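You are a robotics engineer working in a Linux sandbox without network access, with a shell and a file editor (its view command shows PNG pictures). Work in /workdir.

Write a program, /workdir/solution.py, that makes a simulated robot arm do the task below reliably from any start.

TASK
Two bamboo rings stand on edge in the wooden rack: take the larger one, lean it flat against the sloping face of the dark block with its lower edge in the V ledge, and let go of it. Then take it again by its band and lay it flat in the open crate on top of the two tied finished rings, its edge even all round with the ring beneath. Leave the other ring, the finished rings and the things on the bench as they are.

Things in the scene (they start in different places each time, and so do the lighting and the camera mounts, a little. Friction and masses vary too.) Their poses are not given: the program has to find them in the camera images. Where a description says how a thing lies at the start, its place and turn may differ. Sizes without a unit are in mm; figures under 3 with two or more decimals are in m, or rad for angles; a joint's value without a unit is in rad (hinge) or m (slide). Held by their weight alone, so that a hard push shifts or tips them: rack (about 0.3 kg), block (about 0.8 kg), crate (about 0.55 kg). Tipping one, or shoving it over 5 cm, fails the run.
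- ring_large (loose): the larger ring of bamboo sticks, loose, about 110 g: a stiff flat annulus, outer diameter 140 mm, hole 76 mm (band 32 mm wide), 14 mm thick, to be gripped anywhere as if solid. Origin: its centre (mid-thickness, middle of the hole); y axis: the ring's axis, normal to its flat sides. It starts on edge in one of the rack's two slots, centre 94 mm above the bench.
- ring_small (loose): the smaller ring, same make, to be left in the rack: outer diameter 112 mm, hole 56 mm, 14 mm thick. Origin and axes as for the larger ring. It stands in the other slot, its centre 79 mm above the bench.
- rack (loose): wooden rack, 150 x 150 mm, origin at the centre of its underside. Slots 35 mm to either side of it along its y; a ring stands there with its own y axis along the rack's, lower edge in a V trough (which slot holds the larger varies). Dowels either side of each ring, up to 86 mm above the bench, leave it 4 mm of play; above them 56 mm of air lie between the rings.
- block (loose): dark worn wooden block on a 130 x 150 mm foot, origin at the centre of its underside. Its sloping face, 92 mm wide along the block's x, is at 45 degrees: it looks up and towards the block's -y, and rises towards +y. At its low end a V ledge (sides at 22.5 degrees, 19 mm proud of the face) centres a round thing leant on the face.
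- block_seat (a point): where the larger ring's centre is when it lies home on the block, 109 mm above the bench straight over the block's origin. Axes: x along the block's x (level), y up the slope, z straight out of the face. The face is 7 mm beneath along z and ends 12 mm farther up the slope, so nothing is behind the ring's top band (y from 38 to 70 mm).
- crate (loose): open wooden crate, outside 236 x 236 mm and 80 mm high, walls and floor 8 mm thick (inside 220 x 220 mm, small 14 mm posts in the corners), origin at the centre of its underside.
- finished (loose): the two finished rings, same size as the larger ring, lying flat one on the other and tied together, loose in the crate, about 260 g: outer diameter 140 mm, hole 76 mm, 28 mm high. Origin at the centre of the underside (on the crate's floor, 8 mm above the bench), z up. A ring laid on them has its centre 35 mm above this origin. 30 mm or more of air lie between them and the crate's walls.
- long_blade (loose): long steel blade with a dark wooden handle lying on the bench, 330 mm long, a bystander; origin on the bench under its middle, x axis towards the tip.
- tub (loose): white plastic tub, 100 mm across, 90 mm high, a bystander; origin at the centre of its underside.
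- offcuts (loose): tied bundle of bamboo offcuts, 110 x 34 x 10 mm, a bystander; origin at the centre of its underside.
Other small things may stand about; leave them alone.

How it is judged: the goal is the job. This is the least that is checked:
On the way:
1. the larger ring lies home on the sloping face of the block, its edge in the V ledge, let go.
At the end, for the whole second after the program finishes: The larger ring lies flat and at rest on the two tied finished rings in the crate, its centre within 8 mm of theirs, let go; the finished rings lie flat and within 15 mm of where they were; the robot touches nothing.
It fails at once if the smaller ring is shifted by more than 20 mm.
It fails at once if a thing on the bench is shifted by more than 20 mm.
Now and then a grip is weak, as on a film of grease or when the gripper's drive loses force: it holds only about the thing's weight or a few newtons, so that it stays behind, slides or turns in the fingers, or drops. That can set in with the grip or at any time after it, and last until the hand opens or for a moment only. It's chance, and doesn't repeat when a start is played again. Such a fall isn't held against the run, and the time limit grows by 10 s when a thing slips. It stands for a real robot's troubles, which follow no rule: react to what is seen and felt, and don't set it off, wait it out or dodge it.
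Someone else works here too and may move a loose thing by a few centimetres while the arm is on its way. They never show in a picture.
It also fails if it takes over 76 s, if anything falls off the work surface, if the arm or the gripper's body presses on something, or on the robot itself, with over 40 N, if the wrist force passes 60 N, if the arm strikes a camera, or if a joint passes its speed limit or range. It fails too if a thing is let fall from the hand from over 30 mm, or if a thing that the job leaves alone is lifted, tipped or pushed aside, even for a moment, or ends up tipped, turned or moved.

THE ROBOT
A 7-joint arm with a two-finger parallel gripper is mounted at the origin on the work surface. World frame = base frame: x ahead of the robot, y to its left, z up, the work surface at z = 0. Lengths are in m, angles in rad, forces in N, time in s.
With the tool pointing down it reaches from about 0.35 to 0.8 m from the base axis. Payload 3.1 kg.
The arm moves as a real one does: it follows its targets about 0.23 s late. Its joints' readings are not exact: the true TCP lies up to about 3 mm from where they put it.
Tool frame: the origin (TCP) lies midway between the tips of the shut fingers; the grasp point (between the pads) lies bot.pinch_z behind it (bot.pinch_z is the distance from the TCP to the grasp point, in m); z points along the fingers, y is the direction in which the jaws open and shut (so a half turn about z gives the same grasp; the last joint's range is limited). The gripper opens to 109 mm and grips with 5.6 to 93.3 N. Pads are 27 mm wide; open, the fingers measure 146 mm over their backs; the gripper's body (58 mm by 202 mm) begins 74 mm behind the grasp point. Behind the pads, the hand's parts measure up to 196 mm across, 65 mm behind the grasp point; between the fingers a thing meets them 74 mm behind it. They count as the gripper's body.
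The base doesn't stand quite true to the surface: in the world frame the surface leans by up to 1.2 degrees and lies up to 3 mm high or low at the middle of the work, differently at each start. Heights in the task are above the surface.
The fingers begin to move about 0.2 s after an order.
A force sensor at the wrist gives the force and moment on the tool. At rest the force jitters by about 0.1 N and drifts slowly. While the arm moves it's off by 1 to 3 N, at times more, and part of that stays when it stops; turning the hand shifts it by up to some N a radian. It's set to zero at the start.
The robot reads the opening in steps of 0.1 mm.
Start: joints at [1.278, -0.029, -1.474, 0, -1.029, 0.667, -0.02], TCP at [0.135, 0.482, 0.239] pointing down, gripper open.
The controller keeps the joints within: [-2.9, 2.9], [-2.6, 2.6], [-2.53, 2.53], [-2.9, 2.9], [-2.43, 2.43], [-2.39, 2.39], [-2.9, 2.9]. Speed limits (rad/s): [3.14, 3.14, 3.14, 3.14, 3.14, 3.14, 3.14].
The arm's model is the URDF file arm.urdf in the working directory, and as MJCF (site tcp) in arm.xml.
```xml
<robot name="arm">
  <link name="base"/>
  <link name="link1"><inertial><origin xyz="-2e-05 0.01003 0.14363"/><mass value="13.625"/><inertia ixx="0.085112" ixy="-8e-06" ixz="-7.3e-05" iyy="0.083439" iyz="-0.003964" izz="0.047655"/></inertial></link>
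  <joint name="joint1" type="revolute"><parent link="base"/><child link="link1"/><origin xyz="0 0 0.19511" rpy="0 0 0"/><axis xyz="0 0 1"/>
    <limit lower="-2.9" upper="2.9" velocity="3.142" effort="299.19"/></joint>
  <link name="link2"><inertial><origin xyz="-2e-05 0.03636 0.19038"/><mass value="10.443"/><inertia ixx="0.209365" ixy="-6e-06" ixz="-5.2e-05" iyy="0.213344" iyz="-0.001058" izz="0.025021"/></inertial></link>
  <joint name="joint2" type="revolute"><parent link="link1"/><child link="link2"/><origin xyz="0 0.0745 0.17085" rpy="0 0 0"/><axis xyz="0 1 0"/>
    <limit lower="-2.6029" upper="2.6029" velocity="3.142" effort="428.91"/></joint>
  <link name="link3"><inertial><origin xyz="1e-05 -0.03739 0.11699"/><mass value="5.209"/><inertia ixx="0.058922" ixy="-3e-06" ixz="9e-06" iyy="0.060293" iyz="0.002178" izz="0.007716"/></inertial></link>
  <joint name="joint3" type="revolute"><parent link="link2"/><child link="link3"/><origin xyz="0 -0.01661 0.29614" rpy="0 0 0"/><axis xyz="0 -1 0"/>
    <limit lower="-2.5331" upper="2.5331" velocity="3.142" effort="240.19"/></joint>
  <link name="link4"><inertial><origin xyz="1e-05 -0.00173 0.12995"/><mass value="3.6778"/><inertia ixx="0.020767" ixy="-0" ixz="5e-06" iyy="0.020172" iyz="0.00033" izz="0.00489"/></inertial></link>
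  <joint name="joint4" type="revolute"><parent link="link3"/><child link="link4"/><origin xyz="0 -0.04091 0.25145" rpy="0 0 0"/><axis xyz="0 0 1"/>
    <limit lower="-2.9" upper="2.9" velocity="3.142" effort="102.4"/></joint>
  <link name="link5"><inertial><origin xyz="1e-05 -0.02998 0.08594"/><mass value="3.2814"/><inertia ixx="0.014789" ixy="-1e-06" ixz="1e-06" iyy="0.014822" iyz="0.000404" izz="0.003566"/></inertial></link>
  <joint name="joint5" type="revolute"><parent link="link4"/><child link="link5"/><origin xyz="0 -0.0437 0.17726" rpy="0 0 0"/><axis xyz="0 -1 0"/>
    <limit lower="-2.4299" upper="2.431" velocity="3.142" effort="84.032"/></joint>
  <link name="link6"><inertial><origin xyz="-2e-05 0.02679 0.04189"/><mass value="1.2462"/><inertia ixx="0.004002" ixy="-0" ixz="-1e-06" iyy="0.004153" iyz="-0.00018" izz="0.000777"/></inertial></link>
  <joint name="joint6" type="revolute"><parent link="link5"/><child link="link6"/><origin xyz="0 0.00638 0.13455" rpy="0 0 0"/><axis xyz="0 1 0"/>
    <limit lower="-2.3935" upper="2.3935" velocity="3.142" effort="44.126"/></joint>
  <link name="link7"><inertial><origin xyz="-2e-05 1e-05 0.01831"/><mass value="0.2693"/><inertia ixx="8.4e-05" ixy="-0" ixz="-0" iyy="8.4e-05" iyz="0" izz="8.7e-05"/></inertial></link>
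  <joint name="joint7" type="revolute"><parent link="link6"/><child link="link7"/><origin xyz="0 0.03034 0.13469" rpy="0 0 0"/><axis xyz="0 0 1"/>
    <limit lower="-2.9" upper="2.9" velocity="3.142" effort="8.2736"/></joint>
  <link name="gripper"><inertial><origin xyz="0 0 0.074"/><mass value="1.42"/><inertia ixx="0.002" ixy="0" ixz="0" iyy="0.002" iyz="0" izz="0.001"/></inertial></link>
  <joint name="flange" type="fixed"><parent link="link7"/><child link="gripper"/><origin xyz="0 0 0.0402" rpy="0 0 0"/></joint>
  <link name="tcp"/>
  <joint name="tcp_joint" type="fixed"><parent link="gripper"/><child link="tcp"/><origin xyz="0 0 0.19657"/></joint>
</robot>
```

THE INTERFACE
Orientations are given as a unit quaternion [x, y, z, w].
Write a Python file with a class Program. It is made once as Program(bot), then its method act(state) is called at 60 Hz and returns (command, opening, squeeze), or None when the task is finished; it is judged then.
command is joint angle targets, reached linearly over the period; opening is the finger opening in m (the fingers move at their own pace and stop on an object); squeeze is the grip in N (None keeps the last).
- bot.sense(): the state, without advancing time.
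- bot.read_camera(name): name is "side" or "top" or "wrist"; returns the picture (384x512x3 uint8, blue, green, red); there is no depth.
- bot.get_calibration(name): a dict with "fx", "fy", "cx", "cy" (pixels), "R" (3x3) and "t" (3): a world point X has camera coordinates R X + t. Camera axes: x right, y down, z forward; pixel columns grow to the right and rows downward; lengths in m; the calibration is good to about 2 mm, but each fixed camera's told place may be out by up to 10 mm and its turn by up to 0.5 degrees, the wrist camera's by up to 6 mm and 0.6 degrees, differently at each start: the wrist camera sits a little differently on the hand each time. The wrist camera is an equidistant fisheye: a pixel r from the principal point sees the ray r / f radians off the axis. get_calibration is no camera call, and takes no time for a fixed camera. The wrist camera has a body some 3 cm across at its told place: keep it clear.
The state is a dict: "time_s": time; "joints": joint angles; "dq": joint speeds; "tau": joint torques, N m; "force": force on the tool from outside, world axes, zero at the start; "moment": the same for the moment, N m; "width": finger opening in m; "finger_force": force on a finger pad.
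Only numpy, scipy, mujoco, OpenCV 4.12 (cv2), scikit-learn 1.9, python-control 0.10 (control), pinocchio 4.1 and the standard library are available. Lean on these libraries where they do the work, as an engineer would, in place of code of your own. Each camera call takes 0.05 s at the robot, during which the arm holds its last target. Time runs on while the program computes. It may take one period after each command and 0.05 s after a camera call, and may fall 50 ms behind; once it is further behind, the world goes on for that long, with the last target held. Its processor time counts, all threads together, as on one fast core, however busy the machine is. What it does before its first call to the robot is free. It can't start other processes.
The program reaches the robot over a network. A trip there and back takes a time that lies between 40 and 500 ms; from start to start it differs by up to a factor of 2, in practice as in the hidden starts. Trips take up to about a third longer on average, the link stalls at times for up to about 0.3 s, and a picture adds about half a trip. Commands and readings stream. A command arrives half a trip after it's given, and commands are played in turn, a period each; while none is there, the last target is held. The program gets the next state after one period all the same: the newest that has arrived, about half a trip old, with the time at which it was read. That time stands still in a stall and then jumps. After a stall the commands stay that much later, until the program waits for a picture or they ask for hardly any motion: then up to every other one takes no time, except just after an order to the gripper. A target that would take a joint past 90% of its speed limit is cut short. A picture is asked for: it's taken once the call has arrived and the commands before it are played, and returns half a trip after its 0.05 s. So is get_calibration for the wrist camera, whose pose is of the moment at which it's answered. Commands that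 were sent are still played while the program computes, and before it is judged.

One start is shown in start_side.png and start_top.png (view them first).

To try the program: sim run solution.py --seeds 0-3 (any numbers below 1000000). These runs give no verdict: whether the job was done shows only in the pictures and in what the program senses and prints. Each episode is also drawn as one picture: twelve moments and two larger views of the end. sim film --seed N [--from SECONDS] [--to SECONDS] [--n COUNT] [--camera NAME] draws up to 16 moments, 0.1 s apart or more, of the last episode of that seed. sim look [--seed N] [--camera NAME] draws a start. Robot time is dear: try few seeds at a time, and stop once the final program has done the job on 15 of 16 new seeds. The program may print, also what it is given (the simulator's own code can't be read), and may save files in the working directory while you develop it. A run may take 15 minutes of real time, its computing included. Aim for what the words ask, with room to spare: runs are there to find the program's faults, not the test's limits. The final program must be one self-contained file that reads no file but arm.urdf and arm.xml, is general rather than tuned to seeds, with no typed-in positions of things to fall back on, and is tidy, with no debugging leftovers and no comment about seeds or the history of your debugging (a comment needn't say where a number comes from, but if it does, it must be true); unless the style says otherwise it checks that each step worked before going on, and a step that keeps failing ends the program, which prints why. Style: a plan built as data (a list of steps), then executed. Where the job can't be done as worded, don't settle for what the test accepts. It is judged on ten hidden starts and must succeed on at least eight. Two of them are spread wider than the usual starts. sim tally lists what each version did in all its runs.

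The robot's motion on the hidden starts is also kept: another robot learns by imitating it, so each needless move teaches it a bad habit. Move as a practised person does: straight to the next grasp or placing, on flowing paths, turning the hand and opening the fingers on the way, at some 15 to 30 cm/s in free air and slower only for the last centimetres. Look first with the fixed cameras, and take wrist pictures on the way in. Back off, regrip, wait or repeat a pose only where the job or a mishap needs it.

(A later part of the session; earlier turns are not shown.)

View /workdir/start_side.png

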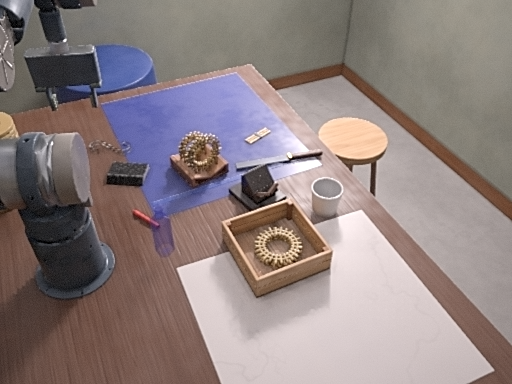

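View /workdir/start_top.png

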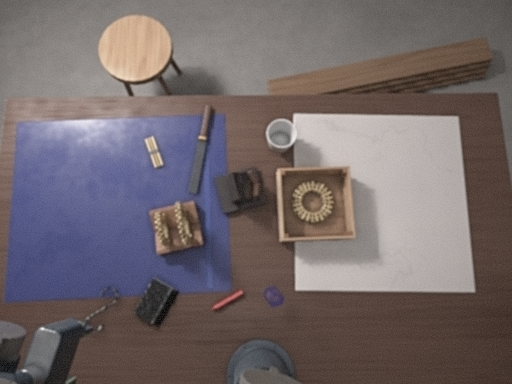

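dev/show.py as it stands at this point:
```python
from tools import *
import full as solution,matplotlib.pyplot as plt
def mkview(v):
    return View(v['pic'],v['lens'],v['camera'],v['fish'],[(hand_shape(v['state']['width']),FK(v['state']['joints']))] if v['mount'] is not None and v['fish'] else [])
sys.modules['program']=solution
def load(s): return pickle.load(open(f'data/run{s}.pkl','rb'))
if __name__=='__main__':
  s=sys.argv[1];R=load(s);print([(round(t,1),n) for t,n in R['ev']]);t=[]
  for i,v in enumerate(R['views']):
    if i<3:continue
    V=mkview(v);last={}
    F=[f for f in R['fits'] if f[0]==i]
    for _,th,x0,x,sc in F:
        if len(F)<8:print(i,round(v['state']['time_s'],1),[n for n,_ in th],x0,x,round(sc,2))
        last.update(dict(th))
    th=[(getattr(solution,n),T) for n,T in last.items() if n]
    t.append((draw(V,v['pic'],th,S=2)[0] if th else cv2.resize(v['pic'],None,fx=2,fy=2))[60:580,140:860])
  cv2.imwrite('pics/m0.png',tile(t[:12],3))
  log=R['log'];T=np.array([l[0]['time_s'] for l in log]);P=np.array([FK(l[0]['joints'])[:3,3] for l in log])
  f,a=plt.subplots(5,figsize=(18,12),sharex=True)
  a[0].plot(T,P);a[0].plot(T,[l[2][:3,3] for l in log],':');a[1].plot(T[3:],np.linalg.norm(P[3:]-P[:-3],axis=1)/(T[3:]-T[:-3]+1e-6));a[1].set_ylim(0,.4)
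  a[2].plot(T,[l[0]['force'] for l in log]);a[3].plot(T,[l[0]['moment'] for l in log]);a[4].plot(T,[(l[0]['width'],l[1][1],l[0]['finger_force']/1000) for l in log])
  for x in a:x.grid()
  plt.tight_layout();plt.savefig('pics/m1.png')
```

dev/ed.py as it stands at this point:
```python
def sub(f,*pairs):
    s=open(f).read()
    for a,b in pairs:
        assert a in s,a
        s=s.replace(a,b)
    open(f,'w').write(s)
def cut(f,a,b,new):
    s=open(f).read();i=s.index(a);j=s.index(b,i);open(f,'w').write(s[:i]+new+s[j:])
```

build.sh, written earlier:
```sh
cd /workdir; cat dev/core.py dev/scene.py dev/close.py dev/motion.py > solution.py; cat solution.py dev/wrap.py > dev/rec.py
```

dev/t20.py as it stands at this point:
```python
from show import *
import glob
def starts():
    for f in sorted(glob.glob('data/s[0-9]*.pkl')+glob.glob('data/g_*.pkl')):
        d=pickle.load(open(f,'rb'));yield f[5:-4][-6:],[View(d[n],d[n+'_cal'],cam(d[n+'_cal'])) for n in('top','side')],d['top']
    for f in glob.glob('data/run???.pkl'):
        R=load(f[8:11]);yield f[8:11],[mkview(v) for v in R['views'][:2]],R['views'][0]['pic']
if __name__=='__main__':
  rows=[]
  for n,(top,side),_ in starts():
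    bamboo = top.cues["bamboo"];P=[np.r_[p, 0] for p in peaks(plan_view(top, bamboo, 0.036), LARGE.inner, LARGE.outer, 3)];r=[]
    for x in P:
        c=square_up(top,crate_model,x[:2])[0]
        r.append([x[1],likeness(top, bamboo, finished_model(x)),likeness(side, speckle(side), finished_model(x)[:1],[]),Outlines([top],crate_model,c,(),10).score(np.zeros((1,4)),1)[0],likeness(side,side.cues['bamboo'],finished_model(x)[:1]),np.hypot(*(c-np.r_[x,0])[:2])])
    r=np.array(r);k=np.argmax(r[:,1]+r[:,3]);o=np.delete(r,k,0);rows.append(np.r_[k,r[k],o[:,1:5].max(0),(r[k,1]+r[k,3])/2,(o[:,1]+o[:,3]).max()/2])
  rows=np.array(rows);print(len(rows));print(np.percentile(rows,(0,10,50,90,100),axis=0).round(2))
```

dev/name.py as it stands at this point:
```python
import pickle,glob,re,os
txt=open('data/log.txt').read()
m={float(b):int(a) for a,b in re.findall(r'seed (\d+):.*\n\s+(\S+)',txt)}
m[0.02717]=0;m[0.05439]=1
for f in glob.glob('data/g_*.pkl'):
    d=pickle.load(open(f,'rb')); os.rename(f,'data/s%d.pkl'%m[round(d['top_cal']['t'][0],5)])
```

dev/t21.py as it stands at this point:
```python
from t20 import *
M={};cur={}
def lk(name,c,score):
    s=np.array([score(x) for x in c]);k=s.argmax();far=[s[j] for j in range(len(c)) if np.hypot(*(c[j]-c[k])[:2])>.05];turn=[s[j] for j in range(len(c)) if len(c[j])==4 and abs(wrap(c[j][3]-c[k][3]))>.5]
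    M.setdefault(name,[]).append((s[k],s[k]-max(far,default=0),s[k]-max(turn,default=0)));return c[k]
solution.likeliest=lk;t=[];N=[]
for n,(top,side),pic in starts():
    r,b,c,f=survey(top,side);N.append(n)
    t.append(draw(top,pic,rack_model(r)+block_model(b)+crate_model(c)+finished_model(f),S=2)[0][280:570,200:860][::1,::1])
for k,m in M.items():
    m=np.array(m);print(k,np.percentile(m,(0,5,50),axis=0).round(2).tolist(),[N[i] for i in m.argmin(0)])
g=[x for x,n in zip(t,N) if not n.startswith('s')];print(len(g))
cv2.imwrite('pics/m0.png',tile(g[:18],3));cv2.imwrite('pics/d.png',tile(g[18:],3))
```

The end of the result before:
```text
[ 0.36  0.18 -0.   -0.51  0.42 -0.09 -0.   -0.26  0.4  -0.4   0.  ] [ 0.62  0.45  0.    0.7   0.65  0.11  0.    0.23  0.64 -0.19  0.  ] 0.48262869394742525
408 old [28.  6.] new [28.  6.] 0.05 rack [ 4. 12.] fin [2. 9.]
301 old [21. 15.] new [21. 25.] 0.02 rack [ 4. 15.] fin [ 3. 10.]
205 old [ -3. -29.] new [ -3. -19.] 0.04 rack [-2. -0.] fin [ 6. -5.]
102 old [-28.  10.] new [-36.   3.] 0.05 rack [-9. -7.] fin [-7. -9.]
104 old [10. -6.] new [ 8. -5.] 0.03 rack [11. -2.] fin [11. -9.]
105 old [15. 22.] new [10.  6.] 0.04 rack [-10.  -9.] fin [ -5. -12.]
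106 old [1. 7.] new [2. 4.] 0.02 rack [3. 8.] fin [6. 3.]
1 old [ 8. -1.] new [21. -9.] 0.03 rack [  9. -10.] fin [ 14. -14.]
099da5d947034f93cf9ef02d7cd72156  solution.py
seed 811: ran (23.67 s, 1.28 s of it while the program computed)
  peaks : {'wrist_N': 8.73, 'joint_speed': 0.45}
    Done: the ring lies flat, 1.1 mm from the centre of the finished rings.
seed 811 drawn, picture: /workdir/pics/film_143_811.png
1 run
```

```bash
cd /workdir; cat > dev/t24.py <<'E'
from show import *
import glob
F=solution.fit;S=[]
def f(*a,**k):
    r=F(*a,**k);S.append(np.r_[r[1],r[0][:3]*1e3]);return r
solution.fit=f
for g in glob.glob('data/s[0-9]*.pkl')+glob.glob('data/g_*.pkl'):
    d=pickle.load(open(g,'rb'));find_mount(d['wrist'],d['wrist_cal'],inv(FK(d['s0']['joints']))@cam(d['wrist_cal']),d['s0']['width'])
print(np.percentile(S,(0,10,50,90,100),axis=0).round(2))
E
python dev/t24.py; sed -n '/^# -* close looks/,/^# -* moving/p;/^# -* the job/,/def measure_held/p' solution.py; grep -n -i "seed\|debug\|#DEV\|open(" solution.py
```

```text
[[ 0.49 -3.97 -4.51 -5.58]
 [ 0.51 -2.93 -3.38 -3.71]
 [ 0.55  0.62  0.22 -0.53]
 [ 0.57  4.34  2.62  2.27]
 [ 0.59  5.12  3.82  4.19]]
# ---------------------------------------------------------------- close looks

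MOVED = [(grid((0.056, 0.004), (0.056, 0.004), None, (0.24, 0.08)), 75, 2),
         (grid((0.006, 0.001), (0.006, 0.001), (0.009, 0.003), (0.06, 0.02)), 20, 0)]
SLID = [(grid((0.056, 0.002), (0.056, 0.002), None), 75, 1),
        (grid((0.004, 0.001), (0.004, 0.001), (0.009, 0.003)), 16, 0)]
RING_NEARBY = [(grid((0.016, 0.002), (0.016, 0.002), (0.008, 0.004), (0.12, 0.12), (0.12, 0.12)), 35, 1)]
RING_SIGMA = (0.005, 0.005, 0.005, 0.05, 0.05)
SLOT_SIGMA = (0.002, 0.001, 0.003, 0.02, 0.03)
STANDING_SIGMA = (0.01, 0.01, 0.004, 0.1)
SEEN = 0.2  # least score of a fit that is believed


def refind(name, view, model, starts, others=()):
    """Where a thing stands now: near one of the starts, the first being the likeliest, or else farther around."""
    size = len(starts[0])
    around = [starts[0] + 0.05 * np.array([np.cos(a), np.sin(a), 0, 0])[:size] for a in np.arange(6) * np.pi / 3]
    for places, least in ((starts, SEEN), (around, 1.5 * SEEN)):
        fits = [fit([view], model, x, STANDING_SIGMA[:size], others, MOVED if size == 4 else SLID) for x in places]
        x, score = fits[np.argmax([score - 0.05 * (k > 0) for k, (_, score) in enumerate(fits)])]
        if score > least:
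            return x
    raise Mishap(f"the {name} is not where it was")


def dark_patch(view, x, others):
    """The block's rough place and turn near x, from its dark and colourless silhouette."""
    eye, cell = view.camera[:3, 3], 4 * MM
    pixels = np.dstack(np.meshgrid(*(np.arange(3, n, 6) for n in view.size)))
    blind = hidden([*view.screens, *others], eye, eye + view.rays(pixels.reshape(-1, 2))).reshape(pixels.shape[:2])
    dark = view.cues["dark"] * cv2.resize(np.float32(~blind), tuple(view.size))
    dark[[0, -1]] = dark[:, [0, -1]] = 0
    for play in (0.08, 0.024):
        foot, around = (grid((r, cell), (r, cell), None).reshape(2 * round(r / cell) + 1, -1, 3) + 0.012 * UP
                        for r in (0.1, 0.1 + play))
        inside, ledge = (hidden([(shape, np.eye(4))], apply(inv(standing(x)), eye), foot.reshape(-1, 3))
                         .reshape(foot.shape[:2]) for shape in (BLOCK, LEDGE))
        pattern = np.float32(np.where(inside, 1, -1) * ~ledge)
        finds = []
        for turn in np.linspace(-4, 4, 9) * play:
            frame = standing(x + (0, 0, 0, turn))
            plan = view.sample(dark, view.project(apply(frame, around)))
            _, best, _, at = cv2.minMaxLoc(cv2.matchTemplate(plan, pattern, cv2.TM_CCORR))
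            finds.append((best, np.r_[apply(frame, np.r_[np.array(at[::-1]) * cell - play, 0]), x[3] + turn]))
        x = max(finds, key=lambda f: f[0])[1]
    return x


def refit_block(view, x, others):
    """The block's place and a score. Its many parallel edges can mislead, so it is sought in three ways."""
    near = (grid((0.012, 0.002), (0.012, 0.002), None, (0.08, 0.04)), 28, 1)
    fine = (grid((0.006, 0.001), (0.006, 0.001), (0.004, 0.004), (0.06, 0.02)), 20, 0)
    return max((fit([view], shaded_block_model, start, (0.01, 0.01, 0.003, 0.1), others, [search, fine])
                for start, search in ((x, near), (x, MOVED[0]), (dark_patch(view, x, others), near))),
               key=lambda f: f[1])


def refit_ring(views, T, sigma, others=(), searches=()):
    x, score = fit(views, lambda x: ring_model(nudge(T, x)), np.zeros(5), sigma, others, searches)
    return nudge(T, x), score


def check_ring(view, T, others):
    """A ring that should lie at T. One view tells its tilt poorly, so another pose has to fit clearly better."""
    there, nearby = (refit_ring([view], T, RING_SIGMA, others, searches) for searches in ((), RING_NEARBY))
    return nearby if nearby[1] > there[1] + 0.06 else there


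def facing(normal, towards):
    """Rotation whose z is `normal` and whose y leans as far as it can along `towards`."""
    x = unit(np.cross(towards, normal))
    T = np.eye(4)
    T[:3, :3] = np.c_[x, np.cross(normal, x), normal]
    return T


def peep_under(view, ring, finished):
    """The finished rings' place: as it was, unless they show beside the ring that lies on them."""
    near = [(grid((0.012, 0.002), (0.012, 0.002), None), 20, 1)]
    fits = [fit([view], finished_model, finished + 0.024 * np.array([np.cos(a), np.sin(a), 0]), (0.01, 0.01, 0.001),
                [(LARGE, ring)], near, (1.5, 1.2)) for a in np.arange(6) * np.pi / 3]
    fits = [f for f in fits if np.hypot(*(f[0][:2] - ring[:2, 3])) > 0.01]
    return max([(finished, 2 * SEEN), *fits], key=lambda f: f[1])[0]


def likely_spots(view, others):
    """Rays (at unit drop) towards bamboo in a view that none of the known rings accounts for."""
    eye, spots = view.camera[:3, 3], np.dstack([BENCH, np.full(BENCH.shape[:2], 0.04)])[::2, ::2]
    known = [thing for thing in others if thing[0].cue == "bamboo"] + view.screens
    blind = hidden(known, eye, eye + 2 * (spots.reshape(-1, 3) - eye)).reshape(spots.shape[:2])
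    blind |= (np.abs(view.project(spots) - view.size / 2) > view.size / 2).any(2)
    blind = cv2.resize(cv2.dilate(blind.astype(np.uint8), np.ones((3, 3))), BENCH.shape[1::-1])
    sticks = plan_view(view, np.minimum(speckle(view), 0.06) * (view.cues["bamboo"] > 0.02), 0.04) * (1 - blind)
    return [(np.r_[place, 0.04] - eye) / (eye[2] - 0.04) for place in peaks(sticks, 0, 0.07, 2)]


def can_rest(ring, things):
    """Whether a ring in this pose touches the bench or a thing, and is sunk in neither."""
    rim = apply(ring, RIM_POINTS)
    gap = min(rim[:, 2].min(), *(shape.distance(apply(inv(T), rim)).min() for shape, T in things))
    return -0.015 < gap < 0.025


def hunt_ring(views, others, guesses):
    """Poses that the larger ring may have come to rest in, with their scores."""
    moves = grid((0.044, 0.004), (0.044, 0.004), (0.016, 0.016))
    def slide(T):
        scores = Outlines(views, lambda x: ring_model(shifted(T, x)), np.zeros(3), others, 50).score(moves, 2)
        return scores.max(), shifted(T, moves[scores.argmax()])

    starts = [slide(T)[1] for T in guesses]
    for view in views:
        eye = view.camera[:3, 3]
        for ray in likely_spots(view, others):
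            tries = []
            for tilt, count in ((0, 1), (0.4, 6), (0.9, 8), (np.pi / 2, 8)):
                centre = eye + ray * (eye[2] - 0.015 - LARGE.outer * np.sin(tilt))
                headings = np.arange(count) * (np.pi if tilt > 1 else 2 * np.pi) / count
                tries += [slide(pose(centre, (tilt * np.cos(a), tilt * np.sin(a), 0))) for a in headings]
            starts += [T for _, T in tries[:1] + sorted(tries[1:], key=lambda t: t[0])[-2:]]
    near = [(grid(*[(0.006, 0.003)] * 2, (0.012, 0.004), *[(0.2, 0.1)] * 2), 24, 1)]
    fits = [refit_ring(views, T, (0.01,) * 3 + (0.2,) * 2, others, near * 2) for T in starts]
    return [(T, score) for T, score in fits if score > 0.8 * SEEN and can_rest(T, others)]


# ---------------------------------------------------------------- moving
# ---------------------------------------------------------------- the job

class Job:
    """What is known of the bench, and the steps of the work."""

    def __init__(self, robot):
        self.robot = robot
        self.rack = self.block = self.crate = None  # x, y, z, yaw
        self.finished = None    # x, y and the bench's z under the finished rings
        self.clutter = None
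        self.ring = None        # the larger ring's pose, where it lies or was last taken
        self.place = None       # "rack", "seat" or "loose"; None while it has to be searched for
        self.views = []         # pictures of a loose ring where it lies
        self.tried = []         # where the ring has been sought since it was last in the hand
        self.inspected = False  # whether the hand waits at the ring, having just measured it
        self.grasp = None       # the grip and the tool pose chosen for taking it
        self.spin = 0.0         # how far round from the ring's top the fingers are when it is leant on the block
        self.doubted = False    # whether the block seemed to have moved when the ring was last set on it
        self.leave = None       # the hand's way out, while it is among things

    def things(self):
        rack = standing(self.rack)
        return [(RACK, rack), (DOWELS, rack), (SMALL, rack @ SMALL_SLOT), *block_model(self.block),
                *crate_model(self.crate), finished_model(self.finished)[0]]

    def seat(self):
        return standing(self.block) @ SEAT

    def stack_top(self):
        return self.finished + (FINISHED_HEIGHT + FINISHED.half + LARGE.half) * UP

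    def lies_home(self):
        off = inv(self.seat()) @ self.ring
        return self.inspected and self.place == "seat" and np.hypot(*off[:2, 3]) < 0.005 and abs(off[2, 2]) > 0.992

    def lies_even(self):
        off = self.ring[:3, 3] - self.stack_top()
        return self.inspected and np.hypot(*off[:2]) < 0.004 and abs(off[2]) < 0.01 and abs(self.ring[2, 2]) > 0.992

    def go(self, goal, drop=0.0):
        distance, angle = apart(self.robot.goal, goal)
        if distance > 0.02 or angle > 0.15:
            lying = [(LARGE, self.ring)] if self.place and self.robot.grip is None else []
            leave, self.leave = self.leave, None
            yield from self.robot.travel(goal, self.things() + lying, leave, drop * (distance > 0.1))

    def look_over_bench(self):
        top, side = self.robot.fixed_view("top"), self.robot.fixed_view("side")
        self.robot.calibrate_wrist()
        self.rack, self.block, self.crate, self.finished = survey(top, side)
        self.clutter = clutter_map(top)
        self.ring, self.place = standing(self.rack) @ LARGE_SLOT, "rack"
        yield from ()

    # ---- a lost ring

    def lose_ring(self):
        """Open the empty hand. A ring lost just after it was taken has probably stayed behind."""
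        robot = self.robot
        last = robot.tool @ robot.held
        if apart(last, self.ring)[0] > 0.09:
            self.ring, self.place = last, None
        robot.opening, robot.grip = robot.grip.opening, None
        self.views, self.leave = [], -0.03 * robot.goal[:3, 2]

    def search(self):
        """Rise to an overview and find the fallen ring. If that fails, the next overview is nearer the middle."""
        robot = self.robot
        yield from self.go(shifted(facing(-UP, robot.goal[:3, 1]), np.r_[self.ring[:2, 3], 0.3]))
        wrist = yield from robot.look()
        side = robot.fixed_view("side")
        self.restock(wrist, side)
        known = {"rack": standing(self.rack) @ LARGE_SLOT, "seat": self.seat()}
        found = hunt_ring([wrist, side], self.things(), [*known.values(), pose(self.stack_top())])
        for T in known.values():  # at these two places, half the evidence will do
            score = 2 * refit_ring([wrist], T, SLOT_SIGMA, self.things())[1]
            if score > SEEN:
                found.append((T, score))
        found = [(T, score - 0.1 * sum(apart(T, old)[0] < 0.04 for old in self.tried)) for T, score in found]
        ring = self.tell_from_finished(sorted(found, key=lambda f: -f[1]))
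        if ring is None:
            self.ring = between(self.ring, self.seat(), 0.6)
            raise Mishap("the ring is not to be seen")
        self.tried.append(ring)
        self.ring, self.place, self.views = ring, "loose", [wrist, side]
        for place, T in known.items():
            if np.hypot(*(ring - T)[:2, 3]) < 0.012 and abs(ring[:3, 2] @ T[:3, 2]) > 0.98:
                self.ring, self.place = T, place

    def tell_from_finished(self, found):
        """The best find, where the upper finished ring may be among the finds: it looks just like the loose one."""
        offsets = [T[:3, 3] - self.stack_top() for T, _ in found]
        elsewhere = [f for f, off in zip(found, offsets) if np.hypot(*off[:2]) > 0.03 or off[2] > 0.012]
        on_top = [f for f, off in zip(found, offsets) if off[2] > -LARGE.half]
        if elsewhere and elsewhere[0][1] > 1.4 * SEEN:
            return elsewhere[0][0]
        return on_top[0][0] if on_top else elsewhere[0][0] if elsewhere else None

    def restock(self, wrist, side):
        """Follow things that the falling ring may have nudged, and line the side camera up with them."""
        crate = self.crate
        nudged = [(grid((0.026, 0.002), (0.026, 0.002), None, (0.12, 0.04)), 36, 1)]
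        for name, model in (("rack", lambda x: rack_model(x)[::2]), ("block", block_model), ("crate", crate_model)):
            x, score = fit([wrist], model, getattr(self, name), STANDING_SIGMA, searches=nudged)
            if score > 1.5 * SEEN:
                setattr(self, name, x)
        self.finished = np.r_[self.finished[:2] + (self.crate - crate)[:2], self.crate[2]]
        things, camera = self.things(), side.camera
        def aim(x):
            return camera @ pose(turn=x) @ inv(camera)
        x, _ = fit([side], lambda x: [(shape, aim(x) @ T) for shape, T in things], np.zeros(3), (0.01,) * 3,
                   searches=[(grid((0.02, 0.002), (0.02, 0.002), None), 16, 0)], widths=(1.5, 1.0))
        side.camera, side.screens = inv(aim(x)) @ camera, wrist.screens

    # ---- taking the ring

    def choose_grasp(self):
        """The grip and the tool pose for taking the ring where it lies."""
        robot, centre = self.robot, self.ring[:3, 3]
        normal = self.ring[:3, 2] * np.copysign(1, self.ring[2, 2])
        upright = shifted(facing(normal, UP), centre)
        if self.place == "rack":
            return BY_SIDES, min((T @ inv(BY_SIDES.ring) for T in (upright, upright @ TURNED_OVER)), key=twist)
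        if self.place == "seat":
            return BY_BAND, upright @ inv(BY_BAND.ring)

        options = []
        for turn in np.radians(np.arange(-165, 181, 15)):
            ring = upright @ pose(turn=(0, 0, turn))
            if normal[2] > 0.4:
                options.append((BY_BAND, ring @ inv(BY_BAND.ring)))
            if ring[2, 1] > 0.5:
                options += [(BY_SIDES, T @ inv(BY_SIDES.ring)) for T in (ring, ring @ TURNED_OVER)]
        points, merits = hand_points(BY_BAND.opening), []
        for grip, T in options:
            gap = min(clearance(np.array([T, T @ pose((0, 0, -0.03))]), points, self.things()).min(),
                      apply(T, points)[:, 2].min() + 0.008)
            cells = np.clip((apply(T, points)[:, :2] - BENCH[0, 0]) / CELL, 0, np.subtract(self.clutter.shape, 1))
            clutter = self.clutter[tuple(cells.astype(int).T)].mean()
            merits.append(min(gap, 0.008) - 0.002 * apart(T, robot.goal)[1] + 0.03 * T[2, 3] - 0.01 * clutter
                          - 0.003 * (grip is BY_SIDES) if gap > 0 and twist(T) < MOST_TWIST else -np.inf)
        for k in np.argsort(merits)[::-1][:6]:
            grip, T = options[k]
            if np.isfinite(merits[k]) and all(robot.arm.reaches(robot.joints, goal) for goal in (T, T @ HOVER)):
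                return grip, T
        self.place = None
        raise Mishap("the ring lies where the fingers can't get at it")

    def inspect(self):
        """Go to where the grasp begins and measure the ring from there."""
        if self.inspected:
            return
        if self.place is None:
            yield from self.search()
        self.grasp = self.choose_grasp()
        for _ in range(3):
            grip, grasp = self.grasp
            self.robot.opening = grip.opening
            yield from self.go(grasp @ (HOVER if self.place == "loose" else pose((0, 0, -grip.standoff))))
            view = yield from self.robot.look()
            place, self.place = self.place, None
            ring, score = {"rack": self.see_in_rack, "seat": self.see_on_seat, "loose": self.see_loose}[place](view)
            if score < SEEN:
                raise Mishap("the ring is not where it was expected")
            self.ring, self.place, self.views = ring, place, [view]
            self.grasp = self.choose_grasp()
            if self.grasp[0] is grip and apart(self.grasp[1], self.robot.goal)[1] < 0.4:
                self.inspected = True
                return
        raise Mishap("no way to take the ring holds up to a closer look")

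    def see_in_rack(self, view):
        self.rack = refind("rack", view, rack_model, [self.rack, self.rack + (0, 0, 0, np.pi)])
        ring, score = refit_ring([view], standing(self.rack) @ LARGE_SLOT, SLOT_SIGMA, self.things())
        return ring, 2.5 * score  # edge on against the rack's wood, a ring shows only faintly

    def see_on_seat(self, view):
        block = refind("block", view, lambda x: block_model(x) + ring_model(standing(x) @ SEAT), [self.block])
        ring, score = check_ring(view, standing(block) @ SEAT, block_model(block))
        if score < 1.5 * SEEN:
            return ring, 0.0
        self.block = fit([view], shaded_block_model, block, (0.01, 0.01, 0.0003, 0.1), [(LARGE, ring)])[0]
        return ring, score

    def see_loose(self, view):
        shifts = [(grid((0.03, 0.002), (0.03, 0.002), (0.012, 0.006), None, None), 45, 1)]
        ring, score = refit_ring([view], self.ring, RING_SIGMA, self.things(), shifts + RING_NEARBY)
        if apart(ring, self.ring)[0] < 0.008:
            ring = refit_ring([view, *self.views], ring, RING_SIGMA, self.things())[0]
        return ring, score * can_rest(ring, self.things())

    def take(self):
        robot, self.inspected = self.robot, False
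        grip, grasp = self.grasp
        back = -grasp[:3, 2]
        self.leave = 0.04 * back
        legs = [(shifted(grasp, 0.05 * back), 0.8 * FAST), (shifted(grasp, 0.02 * back), 0.6 * FAST), (grasp, NEAR)]
        if self.place == "loose":
            legs[-1:] = [(shifted(grasp, 0.005 * back), 0.5 * NEAR), (grasp, CREEP)]
        if (yield from robot.feel(legs, 3.0, 3 * MM)):
            if apart(robot.goal, grasp)[0] > 0.008:
                raise Mishap("the fingers met something on the way to the ring")
            yield from robot.move([(shifted(robot.goal, MM * back), NEAR)])
        self.ring = grasp @ grip.ring
        place, self.place = self.place, None if self.tried else self.place  # after a second miss, search afresh
        self.tried.append(self.ring)
        yield from robot.close(grip, inv(robot.goal) @ self.ring)
        self.place, self.tried = place, []
        self.leave = (0.1 if grip is BY_SIDES else 0.035) * UP

    def measure_held(self, view, others=()):
```

```bash
cd /workdir; cat > dev/e.py <<'E'
import sys; sys.path.insert(0,'dev')
from ed import *
sub('dev/job.py',("""        self.rack = refind("rack", view, rack_model, [self.rack, self.rack + (0, 0, 0, np.pi)])
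""","""        self.rack = refind("rack", view, rack_model, [self.rack + (0, 0, 0, turn) for turn in self.rack_turns])
        self.rack_turns = (0,)
"""),("        self.clutter = None\n","        self.rack_turns = (0, np.pi)  # the first close look confirms which slot holds the larger ring\n        self.clutter = None\n"))
E
python dev/e.py; sh dev/build.sh; awk 'length>120{print FILENAME": "FNR}' solution.py; md5sum solution.py; sim run solution.py --seeds 1000-1003 | sed 's/(forces.*limit)//' | grep -v printed:
```

```text
a221eba8239400f0621f57092d1dd2ad  solution.py
seed 1000: ran (26.21 s, 1.33 s of it while the program computed)
  peaks : {'wrist_N': 5.85, 'joint_speed': 0.41}; upsets: ['block was moved 30 mm at 4.3 s']
    15.2 s, lay it on the finished rings: the ring slipped from the fingers.
    Done: the ring lies flat, 0.8 mm from the centre of the finished rings.
seed 1001: ran (23.52 s, 1.17 s of it while the program computed)
  peaks : {'wrist_N': 14.16, 'joint_speed': 0.4}; upsets: ['block was moved 31 mm at 8.0 s']
    Done: the ring lies flat, 0.7 mm from the centre of the finished rings.
seed 1002: ran (23.17 s, 1.14 s of it while the program computed)
  peaks : {'wrist_N': 5.2, 'joint_speed': 0.4}
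    Done: the ring lies flat, 0.4 mm from the centre of the finished rings.
seed 1003: ran (24.42 s, 1.23 s of it while the program computed)
  peaks : {'wrist_N': 9.23, 'joint_speed': 0.5}; upsets: ['block was moved 34 mm at 8.0 s']
    Done: the ring lies flat, 1.4 mm from the centre of the finished rings.
seed 1000 drawn, picture: /workdir/pics/film_147_1000.png
seed 1001 drawn, picture: /workdir/pics/film_147_1001.png
seed 1002 drawn, picture: /workdir/pics/film_147_1002.png
seed 1003 drawn, picture: /workdir/pics/film_147_1003.png
4 run
```

```bash
cd /workdir; sim run solution.py --seeds 1004-1007 | sed 's/(forces.*limit)//' | grep -v printed:
```

```text
seed 1004: ran (23.88 s, 1.19 s of it while the program computed)
  peaks : {'wrist_N': 12.83, 'joint_speed': 0.45}; upsets: ['block was moved 32 mm at 7.8 s']
    Done: the ring lies flat, 0.6 mm from the centre of the finished rings.
seed 1005: ran (23.62 s, 1.18 s of it while the program computed)
  peaks : {'wrist_N': 5.14, 'joint_speed': 0.4}
    Done: the ring lies flat, 0.6 mm from the centre of the finished rings.
seed 1006: ran (22.66 s, 1.18 s of it while the program computed)
  peaks : {'wrist_N': 8.02, 'joint_speed': 0.4}; upsets: ['block was moved 27 mm at 7.7 s']
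    Done: the ring lies flat, 0.8 mm from the centre of the finished rings.
seed 1007: ran (22.64 s, 1.18 s of it while the program computed)
  peaks : {'wrist_N': 8.56, 'joint_speed': 0.42}; upsets: ['block was moved 19 mm at 7.2 s']
    Done: the ring lies flat, 0.5 mm from the centre of the finished rings.
seed 1004 drawn, picture: /workdir/pics/film_151_1004.png
seed 1005 drawn, picture: /workdir/pics/film_151_1005.png
seed 1006 drawn, picture: /workdir/pics/film_151_1006.png
seed 1007 drawn, picture: /workdir/pics/film_151_1007.png
4 run
```

```bash
cd /workdir; sim run solution.py --seeds 1008-1011 | sed 's/(forces.*limit)//' | grep -v printed:
```

```text
seed 1008: ran (21.59 s, 1.21 s of it while the program computed)
  peaks : {'wrist_N': 5.45, 'joint_speed': 0.49}; upsets: ['block was moved 19 mm at 6.9 s']
    Done: the ring lies flat, 1.0 mm from the centre of the finished rings.
seed 1009: ran (22.42 s, 1.18 s of it while the program computed)
  peaks : {'wrist_N': 10.6, 'joint_speed': 0.55}; upsets: ['block was moved 32 mm at 7.6 s']
    Done: the ring lies flat, 0.3 mm from the centre of the finished rings.
seed 1010: ran (23.41 s, 1.17 s of it while the program computed)
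  peaks : {'wrist_N': 16.2, 'joint_speed': 0.4}
    Done: the ring lies flat, 1.2 mm from the centre of the finished rings.
seed 1011: ran (23.7 s, 1.15 s of it while the program computed)
  peaks : {'wrist_N': 7.13, 'joint_speed': 0.4}; upsets: ['block was moved 32 mm at 8.5 s']
    Done: the ring lies flat, 1.2 mm from the centre of the finished rings.
seed 1008 drawn, picture: /workdir/pics/film_155_1008.png
seed 1009 drawn, picture: /workdir/pics/film_155_1009.png
seed 1010 drawn, picture: /workdir/pics/film_155_1010.png
seed 1011 drawn, picture: /workdir/pics/film_155_1011.png
4 run
```

```bash
cd /workdir; sim run solution.py --seeds 1012-1015 | sed 's/(forces.*limit)//' | grep -v printed:; sim tally
```

```text
seed 1012: ran (28.25 s, 1.35 s of it while the program computed)
  peaks : {'wrist_N': 4.95, 'joint_speed': 0.46}
    17.3 s, lay it on the finished rings: the ring slipped from the fingers.
    Done: the ring lies flat, 0.6 mm from the centre of the finished rings.
seed 1013: ran (23.16 s, 1.2 s of it while the program computed)
  peaks : {'wrist_N': 13.25, 'joint_speed': 0.4}; upsets: ['block was moved 30 mm at 7.8 s']
    Done: the ring lies flat, 1.0 mm from the centre of the finished rings.
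seed 1014: ran (22.61 s, 1.29 s of it while the program computed)
  peaks : {'wrist_N': 14.12, 'joint_speed': 0.4}
    Done: the ring lies flat, 0.5 mm from the centre of the finished rings.
seed 1015: ran (28.44 s, 1.23 s of it while the program computed)
  peaks : {'wrist_N': 15.84, 'joint_speed': 0.4}; upsets: ['block was moved 29 mm at 12.0 s']
    6.9 s, lean it on the block: the ring slipped from the fingers.
    Done: the ring lies flat, 1.3 mm from the centre of the finished rings.
seed 1012 drawn, picture: /workdir/pics/film_159_1012.png
seed 1013 drawn, picture: /workdir/pics/film_159_1013.png
seed 1014 drawn, picture: /workdir/pics/film_159_1014.png
seed 1015 drawn, picture: /workdir/pics/film_159_1015.png
4 run
versions 1-16: 87 runs
version 17, solution.py: 13 runs, on seeds 301,400-411; peak wrist force 18 N, highest fall 28 mm, largest shift of a thing to be left alone 9 mm
version 18, dev/rec.py: 1 runs, on seeds 408; peak wrist force 6 N, highest fall 0 mm, largest shift of a thing to be left alone 0 mm
version 19, dev/rec.py: 3 runs, on seeds 408,500-501; peak wrist force 19 N, highest fall 1 mm, largest shift of a thing to be left alone 0 mm
version 20, solution.py: 4 runs, on seeds 500-503; peak wrist force 15 N, highest fall 1 mm, largest shift of a thing to be left alone 1 mm
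version 21, dev/rec.py: 3 runs, on seeds 500-501,606; peak wrist force 16 N, highest fall 0 mm, largest shift of a thing to be left alone 3 mm
version 22, solution.py: 8 runs, on seeds 600-607; peak wrist force 15 N, highest fall 2 mm, largest shift of a thing to be left alone 3 mm
version 23, solution.py: 8 runs, on seeds 700-707; peak wrist force 20 N, highest fall 0 mm, largest shift of a thing to be left alone 48 mm
version 24, dev/rec.py: 1 runs, on seeds 705; peak wrist force 10 N, highest fall 0 mm, largest shift of a thing to be left alone 62 mm
version 25, dev/rec.py: 2 runs, on seeds 705,811; peak wrist force 8 N, highest fall 0 mm, largest shift of a thing to be left alone 1 mm
version 26, solution.py: 12 runs, on seeds 800-811; peak wrist force 23 N, highest fall 2 mm, largest shift of a thing to be left alone 3 mm
version 27, solution.py: 1 runs, on seeds 811; peak wrist force 9 N, highest fall 0 mm, largest shift of a thing to be left alone 0 mm
version 28, solution.py as it stands: 16 runs, on seeds 1000-1015; peak wrist force 16 N, highest fall 2 mm, largest shift of a thing to be left alone 4 mm
```

```bash
cd /workdir; python - <<'E'
import cv2,glob,numpy as np,subprocess,re
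end=[];mid=[]
for s in range(1000,1016):
    im=cv2.imread(glob.glob(f'pics/film_*_{s}.png')[0]);c=im[675+110:675+330,210:450].copy();cv2.putText(c,str(s),(2,14),0,.5,(0,0,255),1);end.append(c)
    t=17.9 if s==1015 else 13.4
    o=subprocess.run(f'sim film --seed {s} --from {t} --to {t+.2} --n 2 --camera wrist',shell=True,capture_output=True,text=True).stdout
    m=cv2.imread(re.search(r'/\S+png',o)[0]);mid.append(m[90:310,230:470])
T=lambda a:np.vstack([np.hstack(a[i:i+8]) for i in (0,8)])
cv2.imwrite('pics/d.png',np.vstack([T(mid),T(end)]))
E
md5sum solution.py; wc -l solution.py
```

View /workdir/pics/d.png

```text
a221eba8239400f0621f57092d1dd2ad  solution.py
1350 solution.py
```

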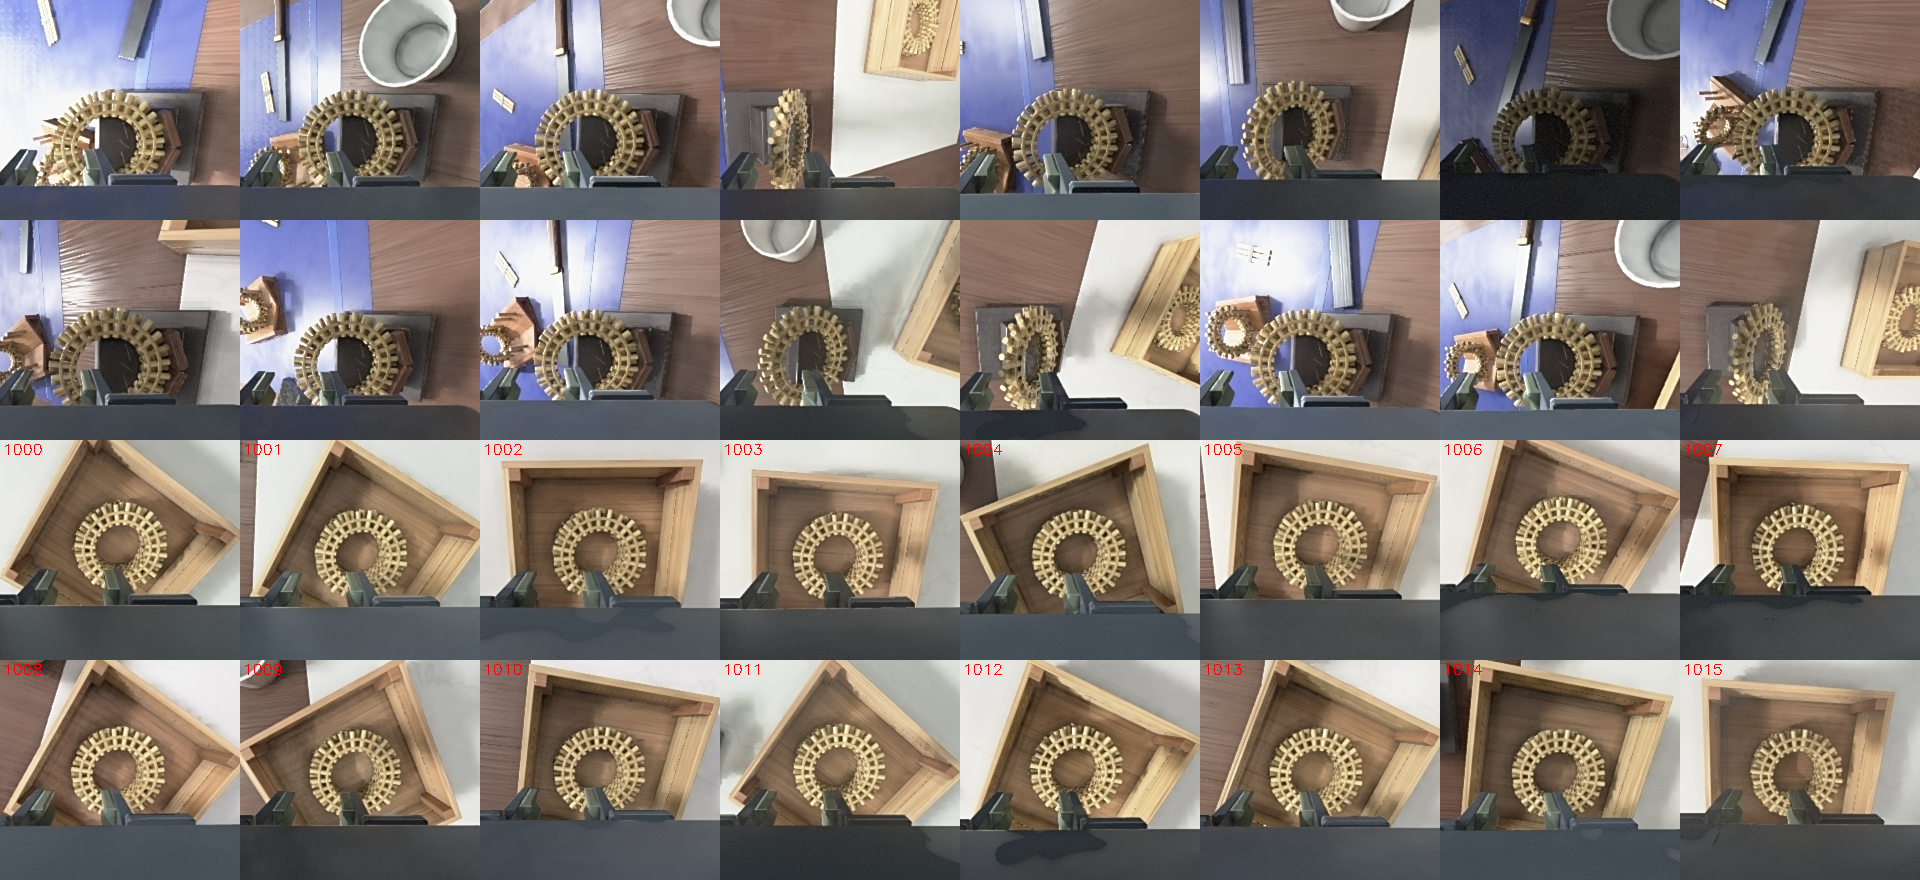

